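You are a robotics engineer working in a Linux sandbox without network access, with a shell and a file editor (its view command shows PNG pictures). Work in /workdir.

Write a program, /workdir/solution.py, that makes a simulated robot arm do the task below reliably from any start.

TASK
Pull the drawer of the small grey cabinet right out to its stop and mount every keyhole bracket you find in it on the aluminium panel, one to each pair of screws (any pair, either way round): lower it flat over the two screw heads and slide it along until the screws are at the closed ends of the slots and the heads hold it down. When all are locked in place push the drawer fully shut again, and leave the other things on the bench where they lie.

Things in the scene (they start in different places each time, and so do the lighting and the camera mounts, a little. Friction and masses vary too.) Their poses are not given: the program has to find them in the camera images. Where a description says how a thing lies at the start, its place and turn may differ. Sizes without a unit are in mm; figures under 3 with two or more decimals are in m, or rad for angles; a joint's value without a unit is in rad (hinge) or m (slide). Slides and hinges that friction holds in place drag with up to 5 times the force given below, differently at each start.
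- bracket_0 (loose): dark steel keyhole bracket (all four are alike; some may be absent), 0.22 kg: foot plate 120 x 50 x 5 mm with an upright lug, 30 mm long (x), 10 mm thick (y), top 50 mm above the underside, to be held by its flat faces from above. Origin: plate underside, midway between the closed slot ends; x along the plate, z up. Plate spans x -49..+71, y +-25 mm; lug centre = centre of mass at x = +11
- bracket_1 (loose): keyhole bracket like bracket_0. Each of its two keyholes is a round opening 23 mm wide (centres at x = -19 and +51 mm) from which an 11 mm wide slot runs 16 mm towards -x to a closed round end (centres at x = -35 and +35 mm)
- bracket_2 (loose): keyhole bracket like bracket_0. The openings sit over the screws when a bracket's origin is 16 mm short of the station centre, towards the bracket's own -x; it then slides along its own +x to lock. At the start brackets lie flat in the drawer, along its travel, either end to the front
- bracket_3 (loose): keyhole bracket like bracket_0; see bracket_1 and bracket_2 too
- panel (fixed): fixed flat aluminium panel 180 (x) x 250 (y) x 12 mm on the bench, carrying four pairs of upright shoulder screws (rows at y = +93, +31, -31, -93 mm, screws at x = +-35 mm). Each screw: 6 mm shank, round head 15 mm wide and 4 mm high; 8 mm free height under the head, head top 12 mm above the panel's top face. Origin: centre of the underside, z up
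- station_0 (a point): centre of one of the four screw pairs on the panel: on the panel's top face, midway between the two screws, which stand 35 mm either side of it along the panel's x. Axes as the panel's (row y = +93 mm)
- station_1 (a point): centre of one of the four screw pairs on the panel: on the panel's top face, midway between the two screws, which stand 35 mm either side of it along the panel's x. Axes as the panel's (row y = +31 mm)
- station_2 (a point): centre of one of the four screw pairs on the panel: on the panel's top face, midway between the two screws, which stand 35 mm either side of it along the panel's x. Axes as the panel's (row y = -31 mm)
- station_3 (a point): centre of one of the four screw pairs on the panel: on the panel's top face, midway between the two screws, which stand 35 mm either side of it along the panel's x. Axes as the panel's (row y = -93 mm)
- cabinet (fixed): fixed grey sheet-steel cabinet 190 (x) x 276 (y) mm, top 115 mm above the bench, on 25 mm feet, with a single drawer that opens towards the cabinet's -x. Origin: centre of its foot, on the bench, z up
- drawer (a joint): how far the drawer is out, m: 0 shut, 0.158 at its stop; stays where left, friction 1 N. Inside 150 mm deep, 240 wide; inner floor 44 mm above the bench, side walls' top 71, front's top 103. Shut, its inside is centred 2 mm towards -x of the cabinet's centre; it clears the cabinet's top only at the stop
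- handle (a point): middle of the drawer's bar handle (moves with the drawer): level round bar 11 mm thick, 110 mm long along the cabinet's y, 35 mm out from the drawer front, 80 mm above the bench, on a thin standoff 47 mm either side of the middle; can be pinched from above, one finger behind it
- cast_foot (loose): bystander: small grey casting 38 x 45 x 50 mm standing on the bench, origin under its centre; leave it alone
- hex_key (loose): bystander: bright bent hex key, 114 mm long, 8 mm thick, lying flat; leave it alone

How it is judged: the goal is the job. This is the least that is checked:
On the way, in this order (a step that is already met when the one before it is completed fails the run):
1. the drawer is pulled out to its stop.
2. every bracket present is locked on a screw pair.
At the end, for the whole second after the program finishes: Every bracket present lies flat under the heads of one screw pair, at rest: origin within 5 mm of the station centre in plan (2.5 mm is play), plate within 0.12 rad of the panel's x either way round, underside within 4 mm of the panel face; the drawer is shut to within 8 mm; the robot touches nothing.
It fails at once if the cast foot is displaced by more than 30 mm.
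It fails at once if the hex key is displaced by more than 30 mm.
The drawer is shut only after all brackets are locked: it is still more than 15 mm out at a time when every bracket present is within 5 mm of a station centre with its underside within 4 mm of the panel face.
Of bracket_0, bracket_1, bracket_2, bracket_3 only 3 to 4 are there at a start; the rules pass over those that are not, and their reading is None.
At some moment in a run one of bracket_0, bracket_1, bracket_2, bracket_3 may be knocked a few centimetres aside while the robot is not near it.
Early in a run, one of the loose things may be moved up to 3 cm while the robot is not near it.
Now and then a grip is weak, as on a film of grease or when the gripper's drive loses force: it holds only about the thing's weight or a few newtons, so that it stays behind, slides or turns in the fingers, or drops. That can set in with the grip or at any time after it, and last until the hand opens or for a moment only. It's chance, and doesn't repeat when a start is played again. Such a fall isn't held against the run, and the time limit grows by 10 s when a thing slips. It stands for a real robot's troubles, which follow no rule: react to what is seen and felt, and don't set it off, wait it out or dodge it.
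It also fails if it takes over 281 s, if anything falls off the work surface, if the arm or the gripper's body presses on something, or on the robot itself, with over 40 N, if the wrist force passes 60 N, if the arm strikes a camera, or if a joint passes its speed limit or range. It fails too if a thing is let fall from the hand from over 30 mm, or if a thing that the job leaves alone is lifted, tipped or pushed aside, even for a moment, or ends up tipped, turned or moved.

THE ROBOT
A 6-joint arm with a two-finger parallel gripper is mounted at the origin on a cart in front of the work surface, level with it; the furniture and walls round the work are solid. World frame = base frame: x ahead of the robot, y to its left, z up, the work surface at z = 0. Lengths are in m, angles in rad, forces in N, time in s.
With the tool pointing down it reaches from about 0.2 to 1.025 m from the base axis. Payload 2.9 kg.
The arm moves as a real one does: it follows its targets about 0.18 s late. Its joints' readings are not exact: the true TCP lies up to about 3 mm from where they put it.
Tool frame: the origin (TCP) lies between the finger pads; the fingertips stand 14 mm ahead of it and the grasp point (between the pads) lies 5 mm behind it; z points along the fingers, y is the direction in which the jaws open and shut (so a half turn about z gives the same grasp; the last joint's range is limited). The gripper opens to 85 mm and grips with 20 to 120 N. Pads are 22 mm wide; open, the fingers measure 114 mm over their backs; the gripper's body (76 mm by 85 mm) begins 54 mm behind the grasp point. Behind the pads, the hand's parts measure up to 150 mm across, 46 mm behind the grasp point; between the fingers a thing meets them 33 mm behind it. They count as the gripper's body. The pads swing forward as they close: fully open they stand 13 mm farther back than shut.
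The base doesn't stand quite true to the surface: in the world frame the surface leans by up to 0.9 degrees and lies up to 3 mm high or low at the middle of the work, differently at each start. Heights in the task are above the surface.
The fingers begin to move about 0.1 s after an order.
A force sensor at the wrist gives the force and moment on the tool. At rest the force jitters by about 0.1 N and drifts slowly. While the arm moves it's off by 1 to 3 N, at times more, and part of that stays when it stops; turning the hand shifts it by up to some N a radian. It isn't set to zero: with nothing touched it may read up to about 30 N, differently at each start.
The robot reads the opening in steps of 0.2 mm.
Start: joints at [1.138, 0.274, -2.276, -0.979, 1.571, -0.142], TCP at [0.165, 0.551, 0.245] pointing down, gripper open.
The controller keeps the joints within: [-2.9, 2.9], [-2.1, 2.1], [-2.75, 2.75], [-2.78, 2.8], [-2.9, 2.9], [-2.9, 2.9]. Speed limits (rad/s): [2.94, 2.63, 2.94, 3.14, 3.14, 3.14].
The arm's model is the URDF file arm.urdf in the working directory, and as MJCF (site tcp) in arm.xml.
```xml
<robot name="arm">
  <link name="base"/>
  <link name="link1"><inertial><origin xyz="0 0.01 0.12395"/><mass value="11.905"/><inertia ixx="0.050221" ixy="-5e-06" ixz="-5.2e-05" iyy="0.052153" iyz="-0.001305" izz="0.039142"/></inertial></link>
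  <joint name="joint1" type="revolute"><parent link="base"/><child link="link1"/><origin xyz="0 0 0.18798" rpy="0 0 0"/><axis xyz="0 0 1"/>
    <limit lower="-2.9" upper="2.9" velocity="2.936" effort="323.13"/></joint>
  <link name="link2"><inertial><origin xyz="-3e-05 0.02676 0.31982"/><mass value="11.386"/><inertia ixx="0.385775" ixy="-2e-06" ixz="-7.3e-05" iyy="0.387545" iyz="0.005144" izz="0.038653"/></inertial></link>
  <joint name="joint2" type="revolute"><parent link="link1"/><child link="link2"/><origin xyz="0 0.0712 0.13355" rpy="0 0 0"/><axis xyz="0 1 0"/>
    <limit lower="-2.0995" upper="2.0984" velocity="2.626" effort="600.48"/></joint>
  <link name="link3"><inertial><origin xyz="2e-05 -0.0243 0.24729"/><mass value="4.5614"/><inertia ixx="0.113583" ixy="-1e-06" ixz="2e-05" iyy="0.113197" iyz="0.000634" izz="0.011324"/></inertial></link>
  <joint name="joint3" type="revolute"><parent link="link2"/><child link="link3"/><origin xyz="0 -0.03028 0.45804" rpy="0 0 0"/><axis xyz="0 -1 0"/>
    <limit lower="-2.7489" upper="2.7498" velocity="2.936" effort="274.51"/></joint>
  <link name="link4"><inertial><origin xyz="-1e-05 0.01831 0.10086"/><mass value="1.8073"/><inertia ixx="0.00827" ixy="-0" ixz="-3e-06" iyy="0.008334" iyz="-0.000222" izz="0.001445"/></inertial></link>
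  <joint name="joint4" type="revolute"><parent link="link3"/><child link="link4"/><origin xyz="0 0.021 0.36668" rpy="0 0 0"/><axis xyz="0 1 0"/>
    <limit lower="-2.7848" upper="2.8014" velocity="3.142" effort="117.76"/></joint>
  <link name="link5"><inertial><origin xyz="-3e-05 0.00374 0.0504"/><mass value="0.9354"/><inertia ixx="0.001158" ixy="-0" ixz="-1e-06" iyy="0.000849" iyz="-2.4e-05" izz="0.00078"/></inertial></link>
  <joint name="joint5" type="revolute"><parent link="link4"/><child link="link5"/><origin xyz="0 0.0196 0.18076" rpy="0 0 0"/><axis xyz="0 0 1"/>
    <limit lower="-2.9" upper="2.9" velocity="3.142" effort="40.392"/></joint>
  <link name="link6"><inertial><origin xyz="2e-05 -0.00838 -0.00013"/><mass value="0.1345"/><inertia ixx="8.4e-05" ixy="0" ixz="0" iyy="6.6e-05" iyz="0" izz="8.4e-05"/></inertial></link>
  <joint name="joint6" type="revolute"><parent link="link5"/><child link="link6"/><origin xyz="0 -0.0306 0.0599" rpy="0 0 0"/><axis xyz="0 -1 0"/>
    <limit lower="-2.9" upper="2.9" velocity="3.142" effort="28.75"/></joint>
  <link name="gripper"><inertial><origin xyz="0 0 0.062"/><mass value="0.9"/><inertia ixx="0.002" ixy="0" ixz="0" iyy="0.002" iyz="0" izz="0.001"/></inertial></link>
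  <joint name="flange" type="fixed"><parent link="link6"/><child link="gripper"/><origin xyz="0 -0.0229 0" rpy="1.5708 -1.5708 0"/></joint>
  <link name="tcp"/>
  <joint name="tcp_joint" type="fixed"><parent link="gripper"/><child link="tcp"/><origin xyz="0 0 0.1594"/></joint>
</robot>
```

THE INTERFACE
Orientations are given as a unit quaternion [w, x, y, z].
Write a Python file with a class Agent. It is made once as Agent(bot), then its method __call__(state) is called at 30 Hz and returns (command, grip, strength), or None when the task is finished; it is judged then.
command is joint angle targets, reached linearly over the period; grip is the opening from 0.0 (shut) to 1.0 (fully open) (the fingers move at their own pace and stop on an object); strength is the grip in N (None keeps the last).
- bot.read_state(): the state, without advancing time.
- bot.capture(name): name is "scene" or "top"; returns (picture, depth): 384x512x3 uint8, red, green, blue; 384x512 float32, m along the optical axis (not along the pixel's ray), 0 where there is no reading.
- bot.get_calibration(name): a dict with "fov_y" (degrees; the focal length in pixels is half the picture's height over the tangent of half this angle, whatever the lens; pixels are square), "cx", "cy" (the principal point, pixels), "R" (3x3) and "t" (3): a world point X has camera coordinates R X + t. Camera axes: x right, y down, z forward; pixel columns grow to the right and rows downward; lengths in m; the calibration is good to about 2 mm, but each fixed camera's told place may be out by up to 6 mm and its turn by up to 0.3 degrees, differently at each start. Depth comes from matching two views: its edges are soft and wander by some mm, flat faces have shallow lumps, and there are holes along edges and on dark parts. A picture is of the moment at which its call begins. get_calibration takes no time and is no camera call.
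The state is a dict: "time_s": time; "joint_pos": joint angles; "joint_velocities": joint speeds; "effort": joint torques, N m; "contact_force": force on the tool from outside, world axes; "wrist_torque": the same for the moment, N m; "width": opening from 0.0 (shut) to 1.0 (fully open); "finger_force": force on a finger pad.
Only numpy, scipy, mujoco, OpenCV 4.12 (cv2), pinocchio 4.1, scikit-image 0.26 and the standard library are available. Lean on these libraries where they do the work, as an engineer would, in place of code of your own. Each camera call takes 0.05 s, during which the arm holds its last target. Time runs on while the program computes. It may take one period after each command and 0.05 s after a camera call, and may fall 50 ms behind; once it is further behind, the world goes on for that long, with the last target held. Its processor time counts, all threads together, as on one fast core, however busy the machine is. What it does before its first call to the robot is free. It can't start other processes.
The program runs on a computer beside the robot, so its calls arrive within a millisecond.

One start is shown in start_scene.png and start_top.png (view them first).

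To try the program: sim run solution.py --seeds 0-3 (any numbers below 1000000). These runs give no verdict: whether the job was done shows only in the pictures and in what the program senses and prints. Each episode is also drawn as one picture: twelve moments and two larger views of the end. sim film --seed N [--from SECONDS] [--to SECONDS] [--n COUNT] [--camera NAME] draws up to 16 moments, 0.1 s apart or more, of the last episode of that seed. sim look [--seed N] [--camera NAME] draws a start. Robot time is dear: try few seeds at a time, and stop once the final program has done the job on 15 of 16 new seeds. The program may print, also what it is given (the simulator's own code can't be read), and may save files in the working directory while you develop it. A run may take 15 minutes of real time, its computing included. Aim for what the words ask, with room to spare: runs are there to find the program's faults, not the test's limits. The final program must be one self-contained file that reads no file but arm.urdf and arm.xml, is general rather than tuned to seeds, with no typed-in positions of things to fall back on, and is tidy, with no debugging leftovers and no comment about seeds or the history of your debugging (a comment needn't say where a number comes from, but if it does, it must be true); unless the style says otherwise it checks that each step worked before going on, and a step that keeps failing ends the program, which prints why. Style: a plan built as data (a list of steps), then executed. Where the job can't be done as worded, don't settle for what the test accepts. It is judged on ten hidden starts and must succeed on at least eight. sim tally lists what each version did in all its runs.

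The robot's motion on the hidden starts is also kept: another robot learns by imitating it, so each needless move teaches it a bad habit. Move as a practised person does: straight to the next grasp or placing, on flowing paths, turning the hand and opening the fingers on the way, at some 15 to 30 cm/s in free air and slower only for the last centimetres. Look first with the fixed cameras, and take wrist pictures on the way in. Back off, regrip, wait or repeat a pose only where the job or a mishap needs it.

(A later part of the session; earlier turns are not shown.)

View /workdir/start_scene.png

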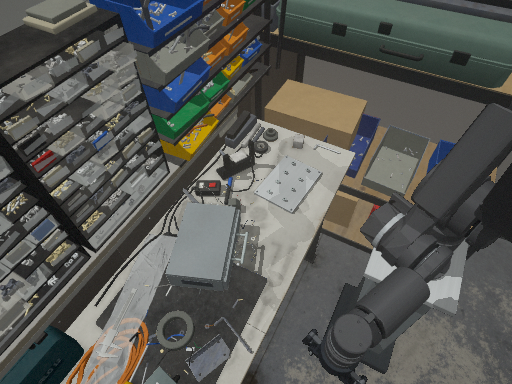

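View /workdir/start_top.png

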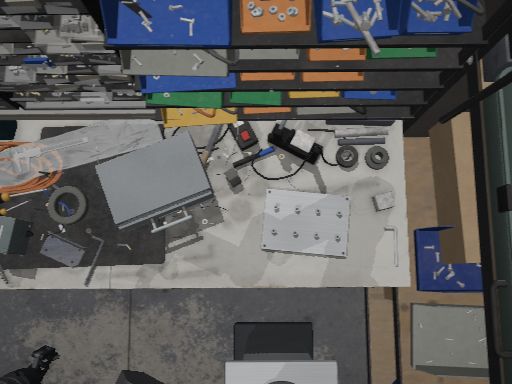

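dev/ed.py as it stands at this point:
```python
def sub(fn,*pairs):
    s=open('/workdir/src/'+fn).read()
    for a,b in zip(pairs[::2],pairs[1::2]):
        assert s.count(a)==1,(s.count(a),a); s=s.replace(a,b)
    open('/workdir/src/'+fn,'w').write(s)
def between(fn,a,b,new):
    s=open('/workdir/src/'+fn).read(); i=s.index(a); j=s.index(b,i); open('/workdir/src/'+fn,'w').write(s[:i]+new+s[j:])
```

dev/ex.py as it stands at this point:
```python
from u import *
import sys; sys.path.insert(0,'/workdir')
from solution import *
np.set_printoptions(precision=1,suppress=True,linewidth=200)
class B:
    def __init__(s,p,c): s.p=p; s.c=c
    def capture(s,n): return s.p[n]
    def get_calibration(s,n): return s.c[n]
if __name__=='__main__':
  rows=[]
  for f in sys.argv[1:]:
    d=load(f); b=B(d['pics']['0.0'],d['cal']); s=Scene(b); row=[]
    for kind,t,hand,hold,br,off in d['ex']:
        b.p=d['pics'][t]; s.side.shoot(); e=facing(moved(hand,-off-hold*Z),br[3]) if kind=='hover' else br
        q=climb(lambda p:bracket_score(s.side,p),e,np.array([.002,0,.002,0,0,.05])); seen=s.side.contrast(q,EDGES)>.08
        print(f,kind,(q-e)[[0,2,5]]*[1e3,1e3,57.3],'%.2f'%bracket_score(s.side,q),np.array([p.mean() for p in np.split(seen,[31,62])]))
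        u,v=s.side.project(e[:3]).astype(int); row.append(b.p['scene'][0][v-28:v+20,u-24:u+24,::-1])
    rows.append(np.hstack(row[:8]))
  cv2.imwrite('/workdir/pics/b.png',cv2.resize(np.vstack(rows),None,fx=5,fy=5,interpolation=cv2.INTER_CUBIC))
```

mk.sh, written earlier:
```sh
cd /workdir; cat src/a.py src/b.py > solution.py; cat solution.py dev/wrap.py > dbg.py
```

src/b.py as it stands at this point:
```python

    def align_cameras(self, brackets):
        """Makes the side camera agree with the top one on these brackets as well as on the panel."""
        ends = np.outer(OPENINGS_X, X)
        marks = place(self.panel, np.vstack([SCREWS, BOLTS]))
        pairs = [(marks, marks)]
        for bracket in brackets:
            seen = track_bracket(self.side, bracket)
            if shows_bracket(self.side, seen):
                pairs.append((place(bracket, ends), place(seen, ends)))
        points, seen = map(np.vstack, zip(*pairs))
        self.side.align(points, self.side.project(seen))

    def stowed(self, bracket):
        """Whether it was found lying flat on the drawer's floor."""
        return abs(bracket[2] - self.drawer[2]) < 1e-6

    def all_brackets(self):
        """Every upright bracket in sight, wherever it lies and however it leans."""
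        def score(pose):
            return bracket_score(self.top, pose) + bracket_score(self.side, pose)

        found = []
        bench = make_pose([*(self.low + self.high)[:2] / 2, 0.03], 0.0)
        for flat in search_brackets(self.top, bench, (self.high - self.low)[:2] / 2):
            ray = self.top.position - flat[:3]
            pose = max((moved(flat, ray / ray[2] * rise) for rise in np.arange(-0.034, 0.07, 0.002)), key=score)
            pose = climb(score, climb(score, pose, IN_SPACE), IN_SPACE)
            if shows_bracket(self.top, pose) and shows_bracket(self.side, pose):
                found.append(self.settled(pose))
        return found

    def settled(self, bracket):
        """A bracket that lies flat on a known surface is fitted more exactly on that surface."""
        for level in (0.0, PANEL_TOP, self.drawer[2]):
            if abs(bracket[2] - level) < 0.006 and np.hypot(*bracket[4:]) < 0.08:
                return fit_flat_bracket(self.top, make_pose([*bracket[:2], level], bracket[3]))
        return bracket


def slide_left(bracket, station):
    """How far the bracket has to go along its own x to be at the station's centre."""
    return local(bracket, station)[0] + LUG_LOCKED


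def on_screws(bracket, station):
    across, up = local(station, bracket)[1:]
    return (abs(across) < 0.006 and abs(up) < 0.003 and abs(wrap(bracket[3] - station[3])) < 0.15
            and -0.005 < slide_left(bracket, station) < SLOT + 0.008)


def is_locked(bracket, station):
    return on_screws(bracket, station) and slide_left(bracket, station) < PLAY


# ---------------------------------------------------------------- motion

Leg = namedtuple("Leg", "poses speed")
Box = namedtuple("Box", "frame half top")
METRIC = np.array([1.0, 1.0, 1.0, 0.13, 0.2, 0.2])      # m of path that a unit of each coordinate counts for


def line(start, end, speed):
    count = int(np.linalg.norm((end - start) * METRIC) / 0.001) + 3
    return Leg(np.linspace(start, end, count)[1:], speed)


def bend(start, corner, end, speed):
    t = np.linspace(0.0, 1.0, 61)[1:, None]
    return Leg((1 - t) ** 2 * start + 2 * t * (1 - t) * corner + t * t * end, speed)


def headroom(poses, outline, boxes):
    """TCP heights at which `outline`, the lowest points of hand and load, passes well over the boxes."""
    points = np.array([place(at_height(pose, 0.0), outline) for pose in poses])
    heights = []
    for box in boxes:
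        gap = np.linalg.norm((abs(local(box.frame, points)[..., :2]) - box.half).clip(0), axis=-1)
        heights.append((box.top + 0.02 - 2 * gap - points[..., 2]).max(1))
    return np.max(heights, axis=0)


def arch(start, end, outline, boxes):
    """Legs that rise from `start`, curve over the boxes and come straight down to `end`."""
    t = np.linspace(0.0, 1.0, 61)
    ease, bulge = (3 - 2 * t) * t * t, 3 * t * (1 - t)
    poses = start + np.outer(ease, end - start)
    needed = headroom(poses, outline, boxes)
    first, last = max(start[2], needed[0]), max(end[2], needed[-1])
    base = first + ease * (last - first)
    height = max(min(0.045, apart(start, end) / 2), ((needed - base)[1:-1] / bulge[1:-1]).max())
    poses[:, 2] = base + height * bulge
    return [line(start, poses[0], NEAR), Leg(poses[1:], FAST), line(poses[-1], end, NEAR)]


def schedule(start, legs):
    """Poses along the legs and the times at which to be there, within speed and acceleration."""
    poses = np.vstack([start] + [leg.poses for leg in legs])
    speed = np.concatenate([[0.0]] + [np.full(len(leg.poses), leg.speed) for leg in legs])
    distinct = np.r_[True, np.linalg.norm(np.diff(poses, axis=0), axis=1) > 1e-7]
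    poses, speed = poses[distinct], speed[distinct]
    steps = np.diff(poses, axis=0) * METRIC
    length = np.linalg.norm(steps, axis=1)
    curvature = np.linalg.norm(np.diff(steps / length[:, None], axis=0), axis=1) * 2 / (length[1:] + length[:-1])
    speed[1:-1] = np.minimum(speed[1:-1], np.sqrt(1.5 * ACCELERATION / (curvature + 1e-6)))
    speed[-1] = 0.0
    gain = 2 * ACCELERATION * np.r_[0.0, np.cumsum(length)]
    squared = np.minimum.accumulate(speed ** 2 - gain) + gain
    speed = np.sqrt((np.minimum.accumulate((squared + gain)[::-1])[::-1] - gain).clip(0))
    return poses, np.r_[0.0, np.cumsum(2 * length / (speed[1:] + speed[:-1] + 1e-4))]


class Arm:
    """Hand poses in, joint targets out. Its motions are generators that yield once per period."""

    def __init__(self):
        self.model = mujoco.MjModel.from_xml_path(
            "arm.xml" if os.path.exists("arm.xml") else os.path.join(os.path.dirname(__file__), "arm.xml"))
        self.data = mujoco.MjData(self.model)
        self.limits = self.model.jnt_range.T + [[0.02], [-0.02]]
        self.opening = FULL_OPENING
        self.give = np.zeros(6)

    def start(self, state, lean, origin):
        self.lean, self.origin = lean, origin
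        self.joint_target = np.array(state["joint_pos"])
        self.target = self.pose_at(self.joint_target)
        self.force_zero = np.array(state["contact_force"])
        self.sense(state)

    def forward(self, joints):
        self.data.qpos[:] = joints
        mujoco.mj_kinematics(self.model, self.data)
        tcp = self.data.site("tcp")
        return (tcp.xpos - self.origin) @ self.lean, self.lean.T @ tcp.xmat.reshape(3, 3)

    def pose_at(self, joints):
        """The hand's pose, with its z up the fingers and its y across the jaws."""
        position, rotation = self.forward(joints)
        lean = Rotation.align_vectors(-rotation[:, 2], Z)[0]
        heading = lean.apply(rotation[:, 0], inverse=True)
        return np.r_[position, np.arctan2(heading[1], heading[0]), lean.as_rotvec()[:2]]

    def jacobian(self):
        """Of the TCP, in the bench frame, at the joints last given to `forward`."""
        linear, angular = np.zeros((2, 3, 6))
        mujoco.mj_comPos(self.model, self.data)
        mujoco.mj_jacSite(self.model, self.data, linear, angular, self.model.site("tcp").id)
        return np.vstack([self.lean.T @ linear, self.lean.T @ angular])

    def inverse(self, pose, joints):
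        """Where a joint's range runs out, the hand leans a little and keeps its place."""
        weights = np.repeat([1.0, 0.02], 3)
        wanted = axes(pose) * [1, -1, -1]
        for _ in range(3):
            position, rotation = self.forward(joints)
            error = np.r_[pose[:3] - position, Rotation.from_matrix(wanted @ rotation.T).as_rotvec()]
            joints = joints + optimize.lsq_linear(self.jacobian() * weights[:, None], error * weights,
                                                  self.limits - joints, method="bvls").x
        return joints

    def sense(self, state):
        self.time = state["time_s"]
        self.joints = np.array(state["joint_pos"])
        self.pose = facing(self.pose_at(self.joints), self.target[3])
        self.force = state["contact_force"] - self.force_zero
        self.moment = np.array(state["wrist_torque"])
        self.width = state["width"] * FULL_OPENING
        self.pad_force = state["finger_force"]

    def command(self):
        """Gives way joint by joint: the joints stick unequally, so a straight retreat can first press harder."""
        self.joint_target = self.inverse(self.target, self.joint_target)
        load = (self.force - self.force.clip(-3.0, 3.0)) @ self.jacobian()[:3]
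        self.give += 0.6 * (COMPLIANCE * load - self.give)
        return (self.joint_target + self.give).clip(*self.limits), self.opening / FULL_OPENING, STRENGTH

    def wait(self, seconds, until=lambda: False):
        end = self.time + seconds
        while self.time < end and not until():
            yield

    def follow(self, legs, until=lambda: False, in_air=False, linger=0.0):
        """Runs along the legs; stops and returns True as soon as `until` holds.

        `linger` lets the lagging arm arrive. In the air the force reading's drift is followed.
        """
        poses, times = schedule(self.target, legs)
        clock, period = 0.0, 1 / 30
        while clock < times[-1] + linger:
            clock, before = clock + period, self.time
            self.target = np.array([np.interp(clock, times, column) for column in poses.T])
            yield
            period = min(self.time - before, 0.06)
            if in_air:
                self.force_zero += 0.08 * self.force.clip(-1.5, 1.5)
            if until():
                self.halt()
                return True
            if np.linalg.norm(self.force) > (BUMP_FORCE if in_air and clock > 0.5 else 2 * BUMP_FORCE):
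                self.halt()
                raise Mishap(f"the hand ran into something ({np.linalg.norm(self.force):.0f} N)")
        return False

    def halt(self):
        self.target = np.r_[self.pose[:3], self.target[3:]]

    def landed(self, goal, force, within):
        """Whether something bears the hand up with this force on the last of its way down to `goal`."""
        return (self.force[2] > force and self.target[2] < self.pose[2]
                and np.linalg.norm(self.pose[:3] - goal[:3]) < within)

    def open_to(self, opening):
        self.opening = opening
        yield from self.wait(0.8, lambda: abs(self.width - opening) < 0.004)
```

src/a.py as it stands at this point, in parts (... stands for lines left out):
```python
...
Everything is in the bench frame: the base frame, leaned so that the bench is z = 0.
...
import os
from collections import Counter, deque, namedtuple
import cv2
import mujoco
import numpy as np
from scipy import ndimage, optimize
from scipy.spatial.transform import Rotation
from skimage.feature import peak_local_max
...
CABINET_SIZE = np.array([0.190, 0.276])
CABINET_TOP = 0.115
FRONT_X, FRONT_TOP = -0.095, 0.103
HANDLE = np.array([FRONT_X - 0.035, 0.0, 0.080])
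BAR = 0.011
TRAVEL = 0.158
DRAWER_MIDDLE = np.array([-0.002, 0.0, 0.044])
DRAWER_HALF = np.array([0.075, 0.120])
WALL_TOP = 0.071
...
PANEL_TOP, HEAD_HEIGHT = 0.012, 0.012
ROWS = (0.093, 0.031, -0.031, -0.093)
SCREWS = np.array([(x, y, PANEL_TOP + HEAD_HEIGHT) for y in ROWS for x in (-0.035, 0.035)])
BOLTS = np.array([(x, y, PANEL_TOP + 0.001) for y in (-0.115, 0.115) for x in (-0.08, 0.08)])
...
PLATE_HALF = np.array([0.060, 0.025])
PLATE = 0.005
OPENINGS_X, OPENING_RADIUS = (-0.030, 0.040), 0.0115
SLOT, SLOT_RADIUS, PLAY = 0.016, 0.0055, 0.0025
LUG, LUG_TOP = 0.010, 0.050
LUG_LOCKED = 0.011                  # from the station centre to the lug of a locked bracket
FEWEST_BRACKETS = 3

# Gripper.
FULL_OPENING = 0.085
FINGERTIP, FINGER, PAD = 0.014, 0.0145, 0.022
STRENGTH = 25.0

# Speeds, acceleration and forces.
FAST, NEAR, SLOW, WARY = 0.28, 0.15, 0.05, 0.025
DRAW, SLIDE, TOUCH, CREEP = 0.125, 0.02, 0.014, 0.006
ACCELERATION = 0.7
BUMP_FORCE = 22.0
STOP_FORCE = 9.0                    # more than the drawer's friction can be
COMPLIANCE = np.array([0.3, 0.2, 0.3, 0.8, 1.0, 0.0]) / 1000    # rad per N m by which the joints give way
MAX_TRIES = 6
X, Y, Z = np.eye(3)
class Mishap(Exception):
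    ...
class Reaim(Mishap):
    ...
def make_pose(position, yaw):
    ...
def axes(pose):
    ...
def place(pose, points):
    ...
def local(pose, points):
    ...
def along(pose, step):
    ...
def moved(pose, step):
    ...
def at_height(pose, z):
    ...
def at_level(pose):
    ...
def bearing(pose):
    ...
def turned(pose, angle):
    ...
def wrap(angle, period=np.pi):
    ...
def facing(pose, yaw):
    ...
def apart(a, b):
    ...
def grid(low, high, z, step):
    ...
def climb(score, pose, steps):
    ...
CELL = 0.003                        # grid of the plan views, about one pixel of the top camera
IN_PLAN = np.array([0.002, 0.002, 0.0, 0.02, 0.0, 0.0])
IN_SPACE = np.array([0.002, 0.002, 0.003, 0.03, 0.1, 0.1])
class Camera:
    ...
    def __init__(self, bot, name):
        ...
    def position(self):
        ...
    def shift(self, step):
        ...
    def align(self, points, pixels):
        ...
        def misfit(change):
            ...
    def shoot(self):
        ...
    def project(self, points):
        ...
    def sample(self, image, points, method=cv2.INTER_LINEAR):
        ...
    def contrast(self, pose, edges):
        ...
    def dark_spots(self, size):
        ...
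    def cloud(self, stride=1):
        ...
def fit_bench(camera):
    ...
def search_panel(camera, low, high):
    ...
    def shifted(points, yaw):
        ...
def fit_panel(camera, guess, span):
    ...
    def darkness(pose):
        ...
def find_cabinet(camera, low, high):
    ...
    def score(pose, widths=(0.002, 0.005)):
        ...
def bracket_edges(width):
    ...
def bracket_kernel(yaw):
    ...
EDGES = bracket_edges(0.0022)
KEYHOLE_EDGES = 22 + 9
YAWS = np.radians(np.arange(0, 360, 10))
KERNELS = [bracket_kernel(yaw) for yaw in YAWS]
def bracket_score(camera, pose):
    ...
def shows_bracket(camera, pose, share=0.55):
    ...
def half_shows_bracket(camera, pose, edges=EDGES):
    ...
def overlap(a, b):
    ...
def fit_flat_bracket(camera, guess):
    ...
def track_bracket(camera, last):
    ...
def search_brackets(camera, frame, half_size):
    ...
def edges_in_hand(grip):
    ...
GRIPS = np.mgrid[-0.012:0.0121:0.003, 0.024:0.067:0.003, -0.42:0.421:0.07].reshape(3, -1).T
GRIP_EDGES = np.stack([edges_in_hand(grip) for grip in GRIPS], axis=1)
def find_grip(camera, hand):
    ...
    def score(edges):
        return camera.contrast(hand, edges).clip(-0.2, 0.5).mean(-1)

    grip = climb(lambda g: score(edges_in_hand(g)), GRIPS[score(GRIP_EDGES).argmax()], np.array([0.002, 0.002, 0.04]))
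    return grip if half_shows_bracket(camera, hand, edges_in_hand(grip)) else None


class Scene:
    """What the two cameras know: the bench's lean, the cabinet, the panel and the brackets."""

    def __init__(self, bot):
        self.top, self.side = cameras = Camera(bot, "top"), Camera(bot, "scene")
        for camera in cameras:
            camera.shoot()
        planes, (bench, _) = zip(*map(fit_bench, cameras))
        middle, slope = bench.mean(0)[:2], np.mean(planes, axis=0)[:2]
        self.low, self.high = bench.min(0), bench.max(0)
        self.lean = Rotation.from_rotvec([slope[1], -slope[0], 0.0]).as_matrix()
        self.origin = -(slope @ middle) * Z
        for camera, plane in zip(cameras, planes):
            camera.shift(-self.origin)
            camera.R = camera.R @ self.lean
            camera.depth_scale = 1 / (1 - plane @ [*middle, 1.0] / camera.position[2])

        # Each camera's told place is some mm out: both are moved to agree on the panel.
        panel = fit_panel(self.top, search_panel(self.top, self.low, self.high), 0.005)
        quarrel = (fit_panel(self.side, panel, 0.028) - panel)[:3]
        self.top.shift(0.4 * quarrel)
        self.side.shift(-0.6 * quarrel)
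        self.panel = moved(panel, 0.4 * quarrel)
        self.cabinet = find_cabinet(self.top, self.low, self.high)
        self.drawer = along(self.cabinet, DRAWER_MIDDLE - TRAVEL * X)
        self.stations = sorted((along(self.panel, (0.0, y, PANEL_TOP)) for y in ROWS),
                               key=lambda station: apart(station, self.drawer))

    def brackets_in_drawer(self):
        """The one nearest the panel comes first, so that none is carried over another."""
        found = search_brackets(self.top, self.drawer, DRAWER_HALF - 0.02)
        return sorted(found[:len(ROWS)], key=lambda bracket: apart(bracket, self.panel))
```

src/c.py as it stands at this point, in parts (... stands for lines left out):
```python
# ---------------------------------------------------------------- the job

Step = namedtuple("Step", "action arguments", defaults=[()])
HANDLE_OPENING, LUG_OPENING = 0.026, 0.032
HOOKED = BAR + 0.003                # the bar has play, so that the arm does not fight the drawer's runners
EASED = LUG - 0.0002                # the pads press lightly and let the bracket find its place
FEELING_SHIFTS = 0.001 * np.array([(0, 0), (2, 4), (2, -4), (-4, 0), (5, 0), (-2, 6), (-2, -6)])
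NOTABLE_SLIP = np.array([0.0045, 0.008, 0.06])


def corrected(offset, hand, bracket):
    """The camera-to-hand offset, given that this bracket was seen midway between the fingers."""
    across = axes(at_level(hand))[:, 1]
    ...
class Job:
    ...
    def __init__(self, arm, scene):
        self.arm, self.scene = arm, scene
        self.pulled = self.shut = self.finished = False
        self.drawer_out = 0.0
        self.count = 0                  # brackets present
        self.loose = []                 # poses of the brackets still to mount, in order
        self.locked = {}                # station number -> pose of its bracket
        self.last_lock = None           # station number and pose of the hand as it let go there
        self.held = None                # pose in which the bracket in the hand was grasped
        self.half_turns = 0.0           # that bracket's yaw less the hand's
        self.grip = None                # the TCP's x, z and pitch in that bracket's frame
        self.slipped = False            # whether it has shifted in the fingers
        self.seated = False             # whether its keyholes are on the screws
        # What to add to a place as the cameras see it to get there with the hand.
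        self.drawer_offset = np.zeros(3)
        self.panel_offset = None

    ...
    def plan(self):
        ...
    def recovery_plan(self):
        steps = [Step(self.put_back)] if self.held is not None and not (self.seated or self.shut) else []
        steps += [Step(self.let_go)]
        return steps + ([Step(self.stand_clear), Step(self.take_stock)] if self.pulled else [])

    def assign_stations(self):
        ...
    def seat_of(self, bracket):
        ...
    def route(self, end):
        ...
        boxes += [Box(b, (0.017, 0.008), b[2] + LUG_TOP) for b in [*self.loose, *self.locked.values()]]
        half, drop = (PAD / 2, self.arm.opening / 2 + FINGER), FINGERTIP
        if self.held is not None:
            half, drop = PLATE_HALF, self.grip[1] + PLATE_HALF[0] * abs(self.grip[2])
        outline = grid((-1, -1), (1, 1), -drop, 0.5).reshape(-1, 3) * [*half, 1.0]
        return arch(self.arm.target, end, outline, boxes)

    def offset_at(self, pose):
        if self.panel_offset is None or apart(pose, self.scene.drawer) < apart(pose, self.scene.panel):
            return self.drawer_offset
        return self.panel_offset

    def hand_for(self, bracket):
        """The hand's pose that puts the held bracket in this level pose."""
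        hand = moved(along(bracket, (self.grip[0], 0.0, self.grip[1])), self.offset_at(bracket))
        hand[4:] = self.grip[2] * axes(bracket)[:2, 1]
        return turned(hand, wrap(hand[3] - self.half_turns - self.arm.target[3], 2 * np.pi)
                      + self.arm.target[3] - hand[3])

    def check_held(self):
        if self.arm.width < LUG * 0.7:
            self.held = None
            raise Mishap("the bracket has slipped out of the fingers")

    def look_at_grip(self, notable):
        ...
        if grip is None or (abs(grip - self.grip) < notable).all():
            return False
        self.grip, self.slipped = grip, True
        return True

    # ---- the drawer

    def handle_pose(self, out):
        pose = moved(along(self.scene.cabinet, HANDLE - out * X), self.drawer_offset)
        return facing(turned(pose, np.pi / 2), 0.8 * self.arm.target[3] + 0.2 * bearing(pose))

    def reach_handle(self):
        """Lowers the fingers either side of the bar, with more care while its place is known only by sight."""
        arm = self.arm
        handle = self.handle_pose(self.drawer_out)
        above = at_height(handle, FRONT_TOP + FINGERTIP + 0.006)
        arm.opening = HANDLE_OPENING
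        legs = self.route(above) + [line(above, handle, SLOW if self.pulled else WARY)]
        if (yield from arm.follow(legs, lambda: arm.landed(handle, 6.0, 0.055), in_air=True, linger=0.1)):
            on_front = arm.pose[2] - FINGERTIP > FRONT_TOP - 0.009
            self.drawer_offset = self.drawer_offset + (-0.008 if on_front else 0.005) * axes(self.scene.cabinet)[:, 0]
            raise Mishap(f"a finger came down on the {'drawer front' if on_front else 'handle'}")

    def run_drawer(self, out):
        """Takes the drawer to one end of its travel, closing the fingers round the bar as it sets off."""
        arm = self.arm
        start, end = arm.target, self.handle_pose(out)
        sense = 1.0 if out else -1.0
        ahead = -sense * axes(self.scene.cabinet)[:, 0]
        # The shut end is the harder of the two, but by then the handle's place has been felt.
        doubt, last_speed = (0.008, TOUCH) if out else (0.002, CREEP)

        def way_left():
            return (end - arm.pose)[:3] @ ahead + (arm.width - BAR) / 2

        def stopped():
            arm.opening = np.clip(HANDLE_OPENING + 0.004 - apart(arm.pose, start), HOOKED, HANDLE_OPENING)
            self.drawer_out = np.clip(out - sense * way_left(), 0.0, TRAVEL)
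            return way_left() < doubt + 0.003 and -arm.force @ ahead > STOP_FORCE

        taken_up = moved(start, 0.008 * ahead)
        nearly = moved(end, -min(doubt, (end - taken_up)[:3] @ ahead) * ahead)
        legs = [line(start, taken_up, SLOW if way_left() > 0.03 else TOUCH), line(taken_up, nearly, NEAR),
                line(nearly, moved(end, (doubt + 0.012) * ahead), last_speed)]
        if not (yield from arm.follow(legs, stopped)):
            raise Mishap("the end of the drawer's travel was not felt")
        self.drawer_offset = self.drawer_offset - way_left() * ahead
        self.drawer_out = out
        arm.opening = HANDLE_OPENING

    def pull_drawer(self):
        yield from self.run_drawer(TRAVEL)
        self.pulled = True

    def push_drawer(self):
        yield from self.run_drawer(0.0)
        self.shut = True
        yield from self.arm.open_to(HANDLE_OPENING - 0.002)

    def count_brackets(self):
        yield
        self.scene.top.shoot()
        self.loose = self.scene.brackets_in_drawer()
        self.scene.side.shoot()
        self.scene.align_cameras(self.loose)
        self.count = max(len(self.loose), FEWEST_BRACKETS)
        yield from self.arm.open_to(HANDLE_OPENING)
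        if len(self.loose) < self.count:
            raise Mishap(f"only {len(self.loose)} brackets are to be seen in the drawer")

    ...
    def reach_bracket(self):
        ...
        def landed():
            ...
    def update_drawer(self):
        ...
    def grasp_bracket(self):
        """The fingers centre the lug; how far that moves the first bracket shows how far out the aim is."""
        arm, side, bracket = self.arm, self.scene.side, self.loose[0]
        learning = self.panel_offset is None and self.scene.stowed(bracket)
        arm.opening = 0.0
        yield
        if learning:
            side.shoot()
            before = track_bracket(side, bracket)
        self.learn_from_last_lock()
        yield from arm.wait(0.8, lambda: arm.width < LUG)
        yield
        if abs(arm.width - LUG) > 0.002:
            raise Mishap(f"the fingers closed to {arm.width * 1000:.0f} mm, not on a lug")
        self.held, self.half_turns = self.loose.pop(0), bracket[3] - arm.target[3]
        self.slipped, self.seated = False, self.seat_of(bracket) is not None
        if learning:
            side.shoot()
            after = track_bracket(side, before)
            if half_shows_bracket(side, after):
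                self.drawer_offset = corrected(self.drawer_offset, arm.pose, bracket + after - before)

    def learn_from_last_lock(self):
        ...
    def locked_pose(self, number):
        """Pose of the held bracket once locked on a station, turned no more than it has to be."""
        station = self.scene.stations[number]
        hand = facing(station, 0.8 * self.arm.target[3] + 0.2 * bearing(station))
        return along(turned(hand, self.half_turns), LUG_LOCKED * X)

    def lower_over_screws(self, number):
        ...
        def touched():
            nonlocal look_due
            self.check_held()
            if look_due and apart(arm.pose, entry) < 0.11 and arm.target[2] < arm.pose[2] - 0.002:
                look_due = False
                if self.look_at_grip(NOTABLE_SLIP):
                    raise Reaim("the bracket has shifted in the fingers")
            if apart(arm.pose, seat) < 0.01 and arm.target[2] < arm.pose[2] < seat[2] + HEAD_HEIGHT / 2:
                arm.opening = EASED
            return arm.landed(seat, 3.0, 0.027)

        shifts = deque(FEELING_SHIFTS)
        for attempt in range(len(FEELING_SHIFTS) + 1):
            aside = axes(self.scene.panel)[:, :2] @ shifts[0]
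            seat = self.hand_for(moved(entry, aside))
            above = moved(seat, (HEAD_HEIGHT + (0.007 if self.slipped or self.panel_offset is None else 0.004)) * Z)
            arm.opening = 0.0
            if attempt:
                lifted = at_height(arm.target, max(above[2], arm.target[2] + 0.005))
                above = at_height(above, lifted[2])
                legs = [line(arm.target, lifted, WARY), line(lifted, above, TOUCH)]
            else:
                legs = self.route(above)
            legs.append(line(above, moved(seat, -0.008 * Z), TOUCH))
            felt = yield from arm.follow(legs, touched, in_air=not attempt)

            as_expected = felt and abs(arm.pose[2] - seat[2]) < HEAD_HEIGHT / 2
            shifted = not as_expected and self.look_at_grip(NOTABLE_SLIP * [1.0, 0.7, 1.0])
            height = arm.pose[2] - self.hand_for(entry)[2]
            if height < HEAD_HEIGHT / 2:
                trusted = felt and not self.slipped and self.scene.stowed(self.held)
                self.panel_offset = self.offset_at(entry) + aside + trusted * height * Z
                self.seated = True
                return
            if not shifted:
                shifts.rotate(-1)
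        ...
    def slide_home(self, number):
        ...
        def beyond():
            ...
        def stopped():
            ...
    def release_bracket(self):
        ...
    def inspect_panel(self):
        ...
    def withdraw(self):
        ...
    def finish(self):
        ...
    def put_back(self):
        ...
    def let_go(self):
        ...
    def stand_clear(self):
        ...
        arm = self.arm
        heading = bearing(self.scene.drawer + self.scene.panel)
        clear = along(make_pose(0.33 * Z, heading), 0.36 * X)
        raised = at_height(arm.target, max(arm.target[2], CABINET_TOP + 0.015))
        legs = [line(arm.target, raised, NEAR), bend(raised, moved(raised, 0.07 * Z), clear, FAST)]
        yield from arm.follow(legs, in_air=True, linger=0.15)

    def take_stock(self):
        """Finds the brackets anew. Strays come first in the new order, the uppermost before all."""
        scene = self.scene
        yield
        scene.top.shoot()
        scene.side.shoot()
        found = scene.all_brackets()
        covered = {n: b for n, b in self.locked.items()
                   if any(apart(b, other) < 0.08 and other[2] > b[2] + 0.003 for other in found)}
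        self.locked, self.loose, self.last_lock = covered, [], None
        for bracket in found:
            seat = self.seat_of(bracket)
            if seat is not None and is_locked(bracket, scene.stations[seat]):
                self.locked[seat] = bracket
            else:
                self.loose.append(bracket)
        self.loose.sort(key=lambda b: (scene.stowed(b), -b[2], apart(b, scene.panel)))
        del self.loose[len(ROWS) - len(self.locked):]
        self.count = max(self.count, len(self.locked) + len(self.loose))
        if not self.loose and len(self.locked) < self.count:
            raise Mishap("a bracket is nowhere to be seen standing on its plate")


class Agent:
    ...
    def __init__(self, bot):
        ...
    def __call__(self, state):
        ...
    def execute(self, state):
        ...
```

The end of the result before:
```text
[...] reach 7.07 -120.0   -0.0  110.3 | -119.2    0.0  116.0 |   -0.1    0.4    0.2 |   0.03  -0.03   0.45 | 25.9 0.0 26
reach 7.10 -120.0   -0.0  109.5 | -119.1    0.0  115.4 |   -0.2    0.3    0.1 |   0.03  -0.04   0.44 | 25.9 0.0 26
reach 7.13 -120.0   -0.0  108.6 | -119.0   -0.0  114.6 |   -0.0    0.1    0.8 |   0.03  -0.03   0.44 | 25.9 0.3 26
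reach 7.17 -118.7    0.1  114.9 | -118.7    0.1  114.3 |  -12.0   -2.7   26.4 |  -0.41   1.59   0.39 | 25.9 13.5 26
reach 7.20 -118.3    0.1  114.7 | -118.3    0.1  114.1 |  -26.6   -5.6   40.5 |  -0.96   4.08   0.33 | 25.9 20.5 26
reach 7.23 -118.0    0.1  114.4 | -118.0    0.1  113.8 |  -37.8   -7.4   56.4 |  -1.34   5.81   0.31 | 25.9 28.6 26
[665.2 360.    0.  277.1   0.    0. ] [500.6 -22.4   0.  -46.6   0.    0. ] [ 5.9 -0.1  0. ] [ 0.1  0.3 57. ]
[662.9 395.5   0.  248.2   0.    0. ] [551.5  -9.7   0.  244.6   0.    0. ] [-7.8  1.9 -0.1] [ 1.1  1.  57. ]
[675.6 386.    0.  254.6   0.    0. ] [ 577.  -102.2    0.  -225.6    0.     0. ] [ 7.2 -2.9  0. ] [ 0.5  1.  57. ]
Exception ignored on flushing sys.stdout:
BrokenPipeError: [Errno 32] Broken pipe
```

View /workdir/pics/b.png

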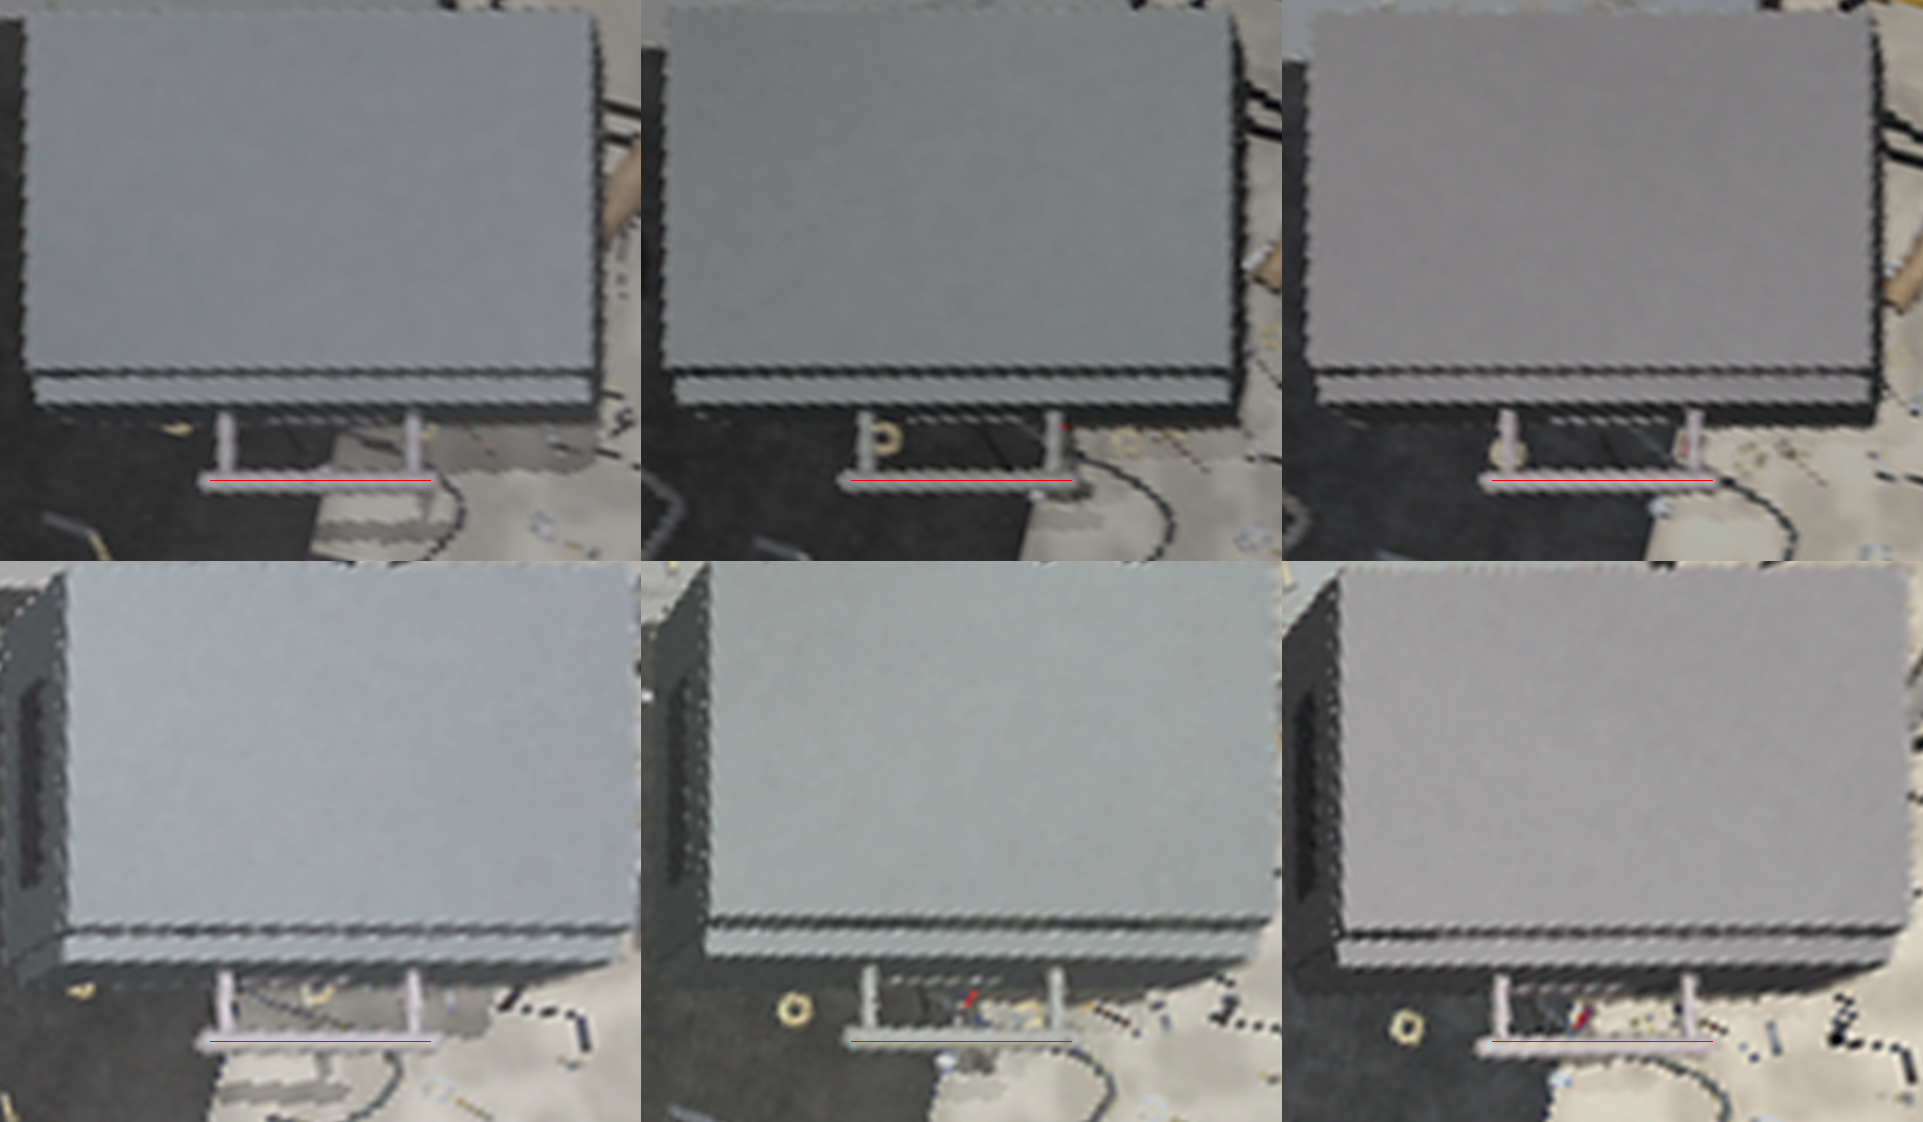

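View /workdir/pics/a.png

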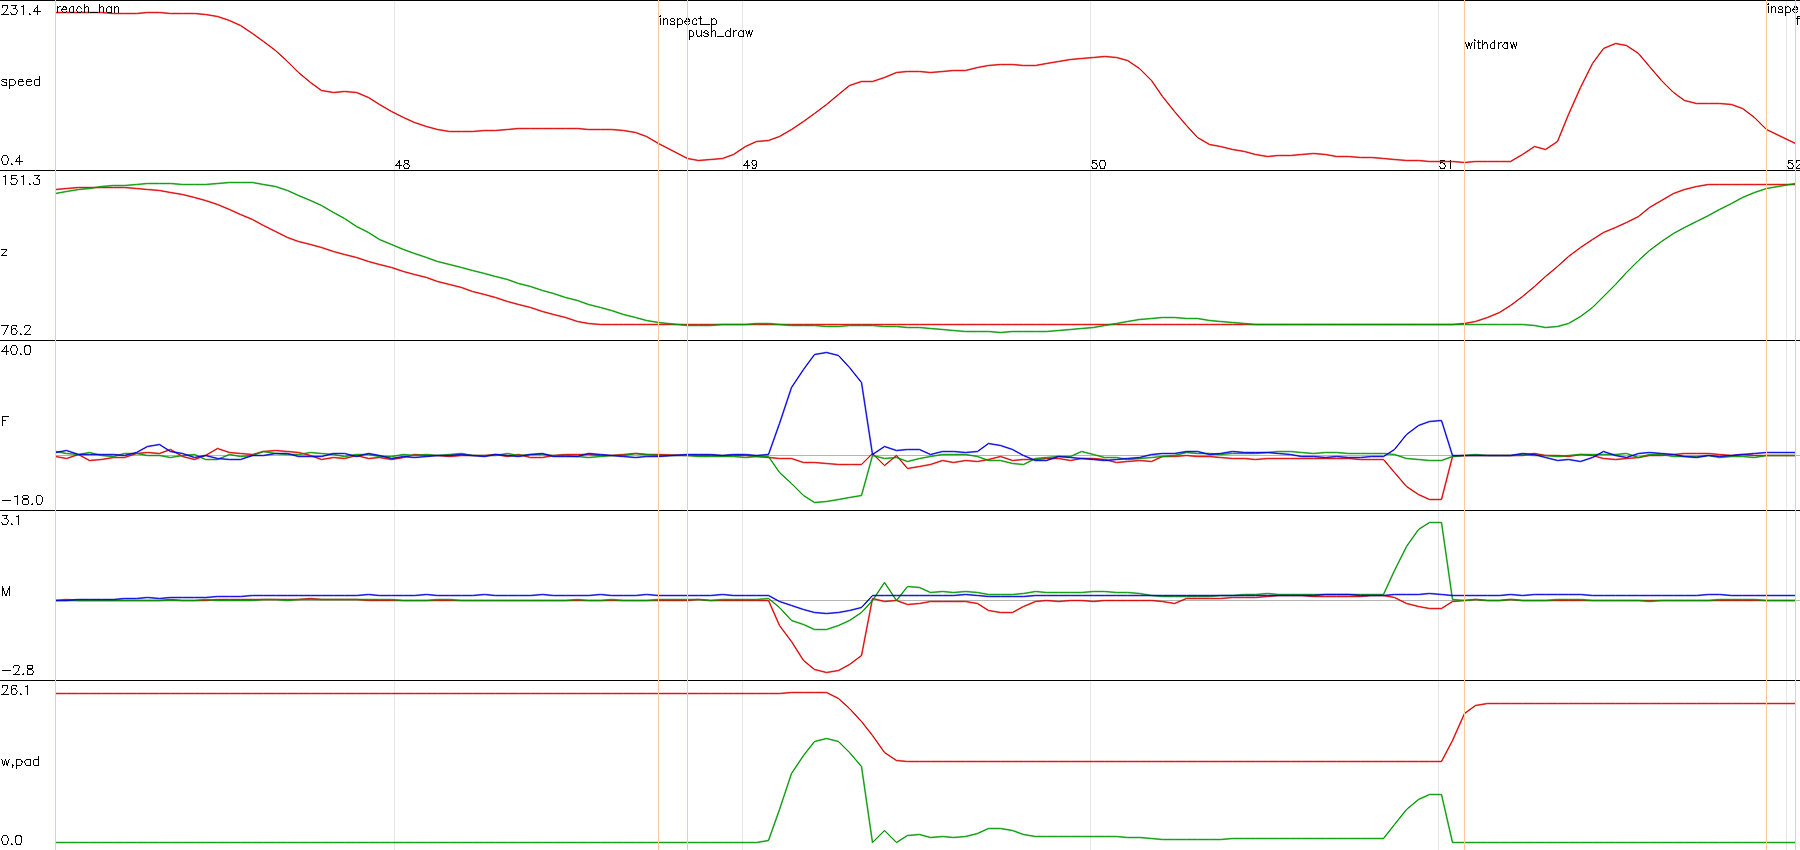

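```bash
cd /workdir/dev; python3 - <<'E'
from ed import *
sub('b.py',"(COMPLIANCE * load - self.give)","(self.softness * COMPLIANCE * load - self.give)","        self.give = np.zeros(6)\n","        self.softness = 1.0\n        self.give = np.zeros(6)\n",
"    def landed(",'''    def ease_off(self):
        """Gives way to whatever the hand has run into."""
        self.softness = 3.0
        yield from self.wait(0.5, lambda: np.linalg.norm(self.force) < 3.0)
        self.softness = 1.0

    def landed(''','''                               key=lambda station: apart(station, self.drawer))
''','''                               key=lambda station: apart(station, self.drawer))
        self.front_shades = self.top.sample(self.top.shade, place(self.cabinet, FRONT_AND_BAR))

    def drawer_out(self):
        """How far out the top camera's latest picture shows the front and handle that it saw at the start."""
        outs = np.linspace(0.0, TRAVEL, 159)
        shades = self.top.sample(self.top.shade, place(self.cabinet, FRONT_AND_BAR - outs[:, None, None] * X))
        return outs[abs(shades - self.front_shades).clip(0.0, 0.2).mean(1).argmin()]
''')
sub('a.py',"class Scene:",'''FRONT_AND_BAR = np.vstack([
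    *grid((FRONT_X + 0.001, -0.13), (FRONT_X + 0.013, 0.13), FRONT_TOP, CELL),
    *grid((HANDLE[0] - 0.003, -0.054), (HANDLE[0] + 0.003, 0.054), HANDLE[2], CELL / 2)])


class Scene:''')
between('c.py',"    def handle_pose","    def pull_drawer",'''    def handle_pose(self, out):
        """Only the ends of the pads reach the bar: lower down a knuckle would meet the drawer front."""
        pose = moved(along(self.scene.cabinet, HANDLE + (-out, 0.0, 0.004)), self.drawer_offset)
        return self.least_turn(turned(pose, np.pi / 2))

    def reach_handle(self):
        """Lowers the fingers either side of the bar, with more care while its place is known only by sight."""
        arm = self.arm
        handle = moved(self.handle_pose(self.drawer_out), 0.005 * Z)
        above = at_height(handle, FRONT_TOP + FINGERTIP + 0.008)
        arm.opening = HANDLE_OPENING
        legs = self.route(above) + [line(above, handle, SLOW if self.pulled else WARY)]
        if (yield from arm.follow(legs, lambda: arm.landed(handle, 5.0, 0.05), in_air=True, linger=0.1)):
            if self.drawer_out:
                self.drawer_lost = True
            else:
                # The moment tells which finger was touched; the rear one meets the front high, the bar low.
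                inward, sideways, _ = axes(self.scene.cabinet).T
                too_far_out = arm.tip_moment @ sideways < 0 and arm.pose[2] - FINGERTIP < FRONT_TOP - 0.008
                too_far_out &= arm.force @ inward > -0.5 * arm.force[2]
                self.drawer_offset = self.drawer_offset + (0.006 if too_far_out else -0.006) * inward
            raise Mishap("a finger came down on the handle or the drawer front")

    def run_drawer(self, out):
        """Takes the drawer to one end of its travel, closing the fingers round the bar as it sets off."""
        arm = self.arm
        start, end = arm.target, self.handle_pose(out)
        ahead = (-1.0 if out else 1.0) * axes(self.scene.cabinet)[:, 0]
        # The shut end is the harder of the two, but by then the handle's place has been felt.
        doubt, last_speed = (0.008, TOUCH) if out else (0.002, CREEP)

        def way_left():
            return (end - arm.pose)[:3] @ ahead + (arm.width - BAR) / 2

        def stopped():
            # Closing before the hand has come out would ram a shut drawer.
            closing = apart(arm.pose, start) - 0.004 if out else 2 * apart(arm.target, start)
            arm.opening = np.clip(HANDLE_OPENING - closing, HOOKED, HANDLE_OPENING)
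            return way_left() < doubt + 0.003 and -arm.force @ ahead > STOP_FORCE

        taken_up = at_height(moved(start, 0.01 * ahead), start[2] - 0.003)
        nearly = moved(end, -min(doubt, (end - taken_up)[:3] @ ahead) * ahead)
        legs = [line(start, taken_up, SLOW if way_left() > 0.03 else last_speed), line(taken_up, nearly, DRAW),
                line(nearly, moved(end, (doubt + 0.012) * ahead), last_speed)]
        self.drawer_lost = True
        if not (yield from arm.follow(legs, stopped)):
            raise Mishap("the end of the drawer's travel was not felt")
        self.drawer_offset = self.drawer_offset - way_left() * ahead
        self.drawer_out, self.drawer_lost = out, False

''')
sub('c.py',"        self.drawer_out = 0.0\n","        self.drawer_out, self.drawer_lost = 0.0, False\n",
"open_to(HANDLE_OPENING - 0.002)","open_to(HANDLE_OPENING - 0.004)",
'''    def count_brackets(self):
''','''    def count_brackets(self):
        """Looks into the drawer while the fingers open."""
        self.arm.opening = HANDLE_OPENING
''',"    def offset_at(",'''    def least_turn(self, pose):
        """Of a hand pose and its half turn, the one nearer the present yaw, favouring the last joint's middle."""
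        return facing(pose, 0.8 * self.arm.target[3] + 0.2 * bearing(pose))

    def offset_at(''','''        station = self.scene.stations[number]
        hand = facing(station, 0.8 * self.arm.target[3] + 0.2 * bearing(station))
        return along(turned(hand, self.half_turns), LUG_LOCKED * X)''','''        return along(turned(self.least_turn(self.scene.stations[number]), self.half_turns), LUG_LOCKED * X)''',
'''        return turned(hand, wrap(hand[3] - self.half_turns - self.arm.target[3], 2 * np.pi)
                      + self.arm.target[3] - hand[3])''','''        return turned(hand, -self.half_turns)''',
'''        steps = [Step(self.put_back)] if self.held is not None and not (self.seated or self.shut) else []
        steps += [Step(self.let_go)]
        return steps + ([Step(self.stand_clear), Step(self.take_stock)] if self.pulled else [])
''','''        steps = [Step(self.arm.ease_off)]
        if self.held is not None and not (self.seated or self.shut):
            steps += [Step(self.put_back)]
        if self.pulled or self.drawer_lost:
            steps += [Step(self.let_go), Step(self.stand_clear)]
        if self.drawer_lost:
            steps += [Step(self.find_drawer)]
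        if self.pulled:
            steps += [Step(self.take_stock)]
        return steps
''',"    def take_stock(",'''    def find_drawer(self):
        self.scene.top.shoot()
        self.drawer_out, self.drawer_lost = self.scene.drawer_out(), False
        yield

    def take_stock(''',
"EASED = LUG - 0.0002                # the pads press lightly and let the bracket find its place\n",
"GENTLE = LUG - 0.00035              # the lug slides in the pads before a knock can harm the wrist\nEASED = LUG - 0.0002                # the pads press lightly and let the bracket find its place\n",
'''            if apart(arm.pose, seat) < 0.01 and arm.target[2] < arm.pose[2] < seat[2] + HEAD_HEIGHT / 2:
                arm.opening = EASED
''','''            if apart(arm.pose, seat) < 0.04:
                arm.opening = EASED if arm.pose[2] < seat[2] + HEAD_HEIGHT / 2 else GENTLE
''',"            arm.opening = 0.0\n            if attempt:","            if attempt:",
"            if not shifted:\n","            yield from arm.ease_off()\n            if not shifted:\n",
"if self.arm.width < LUG * 0.7:","if self.arm.width < LUG * 0.7 or self.arm.pad_force < 0.01:","return arm.landed(seat, 3.0, 0.027)","return arm.landed(seat, 3.0, 0.027) or arm.landed(seat, 7.0, 0.06)")
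sub('b.py','''        self.moment = np.array(state["wrist_torque"])
''','''        self.tip_moment = state["wrist_torque"] + np.cross(SENSOR_TO_TIP * Z, self.force) - self.moment_zero
''','''        self.sense(state)
''','''        self.moment_zero = np.array(state["wrist_torque"])
        self.sense(state)
''','''clip(-1.5, 1.5)
''','''clip(-1.5, 1.5)
                self.moment_zero += 0.08 * self.tip_moment
''')
sub('a.py',"STRENGTH = 25.0","SENSOR_TO_TIP = 0.19\nSTRENGTH = 25.0")
E
cd ..; sh dev/mk.sh; cd dev; python3 - <<'E'
from ex import *
for f in('r19027','r65208','r3803','r97038','r89359','r27292','r78176'):
    d=load(f); b=B(d['pics']['0.0'],d['cal']); s=Scene(b); o=[]
    for k,p in d['pics'].items():
        if 'top' in p: b.p=p; s.top.shoot(); o.append(round(s.drawer_out()*1e3))
    print(f,o)
E
cd ..; sim run dbg.py --seeds 4,6
```

```text
seed 4: stopped at 38.33 s: the force at the wrist passed 60 N (38.33 s, 0.34 s of it while the program computed)
  peaks (forces smoothed over 0.04 s; joint_speed as a share of its limit): {'wrist_N': 60.53, 'joint_speed': 0.56}
  printed:
      [6.0 pull_drawer] doff [2.5 0.5 0. ] poff None w 14.0
      [6.2 count_brackets] locked [] loose [[546, 255, 44, 190, 0, 0], [536, 311, 44, 12, 0, 0], [518, 366, 44, 191, 0, 0]]
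      [8.9 grasp_bracket] doff [2.1 3.  0. ] poff None w 9.5
         grip [-0.5  1.   0.7]
      [12.6 lower_over_screws] poff [2.1 3.  1.2] h 1.2
      [13.6 slide_home] end [-0.8 -1.7 45.8]
      [17.1 grasp_bracket] doff [2.1 3.  0. ] poff [3.7 1.8 1.2] w 9.5
         grip [-1.6 -2.  -0.8]
      [20.6 lower_over_screws] poff [3.7 1.8 0.9] h 0.9
      [21.7 slide_home] end [-0.1  0.1 37.2]
      [25.2 grasp_bracket] doff [2.1 3.  0. ] poff [3.5 2.1 0.9] w 9.5
         grip [ 0.5 -1.1  0.8]
      [28.7 lower_over_screws] poff [3.5 2.1 0.6] h 0.6
      [29.8 slide_home] end [-0.4  2.2 38.3]
      [33.5 push_drawer] doff [2.1 3.  0. ]
    33.5 s, push_drawer: the hand ran into something (50 N).
    33.5 s, stand_clear: the hand ran into something (48 N).
      [35.7 take_stock] locked [0, 2, 1] loose []
    38.3 s, reach_handle: a finger came down on the handle.
    38.3 s, stand_clear: the hand ran into something (73 N).
      r19027 {'count_brackets': 24, 'slide_home': 23, 'release_bracket': 19, 'push_drawer': 40, 'stand_clear': 72} q3min -2.611
seed 6: stopped at 7.23 s: the force at the wrist passed 60 N (7.23 s, 0.07 s of it while the program computed)
  peaks (forces smoothed over 0.04 s; joint_speed as a share of its limit): {'wrist_N': 61.0, 'joint_speed': 0.26}
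  printed:
    4.0 s, reach_handle: a finger came down on the handle.
    5.9 s, reach_handle: a finger came down on the handle.
    7.1 s, reach_handle: a finger came down on the drawer front.
    7.2 s, reach_handle: the hand ran into something (49 N).
    7.2 s, reach_handle: the hand ran into something (68 N).
      r83080 {'reach_handle': 67} q3min -2.340
seed 4 drawn, picture: /workdir/pics/film_25_4.png
seed 6 drawn, picture: /workdir/pics/film_25_6.png
2 run
Traceback (most recent call last):
  File "<stdin>", line 2, in <module>
  File "/workdir/dev/ed.py", line 4, in sub
    assert s.count(a)==1,(s.count(a),a); s=s.replace(a,b)
           ^^^^^^^^^^^^^
AssertionError: (0, '                               key=lambda station: apart(station, self.drawer))\n')
Traceback (most recent call last):
  File "<stdin>", line 5, in <module>
AttributeError: 'Scene' object has no attribute 'drawer_out'
```

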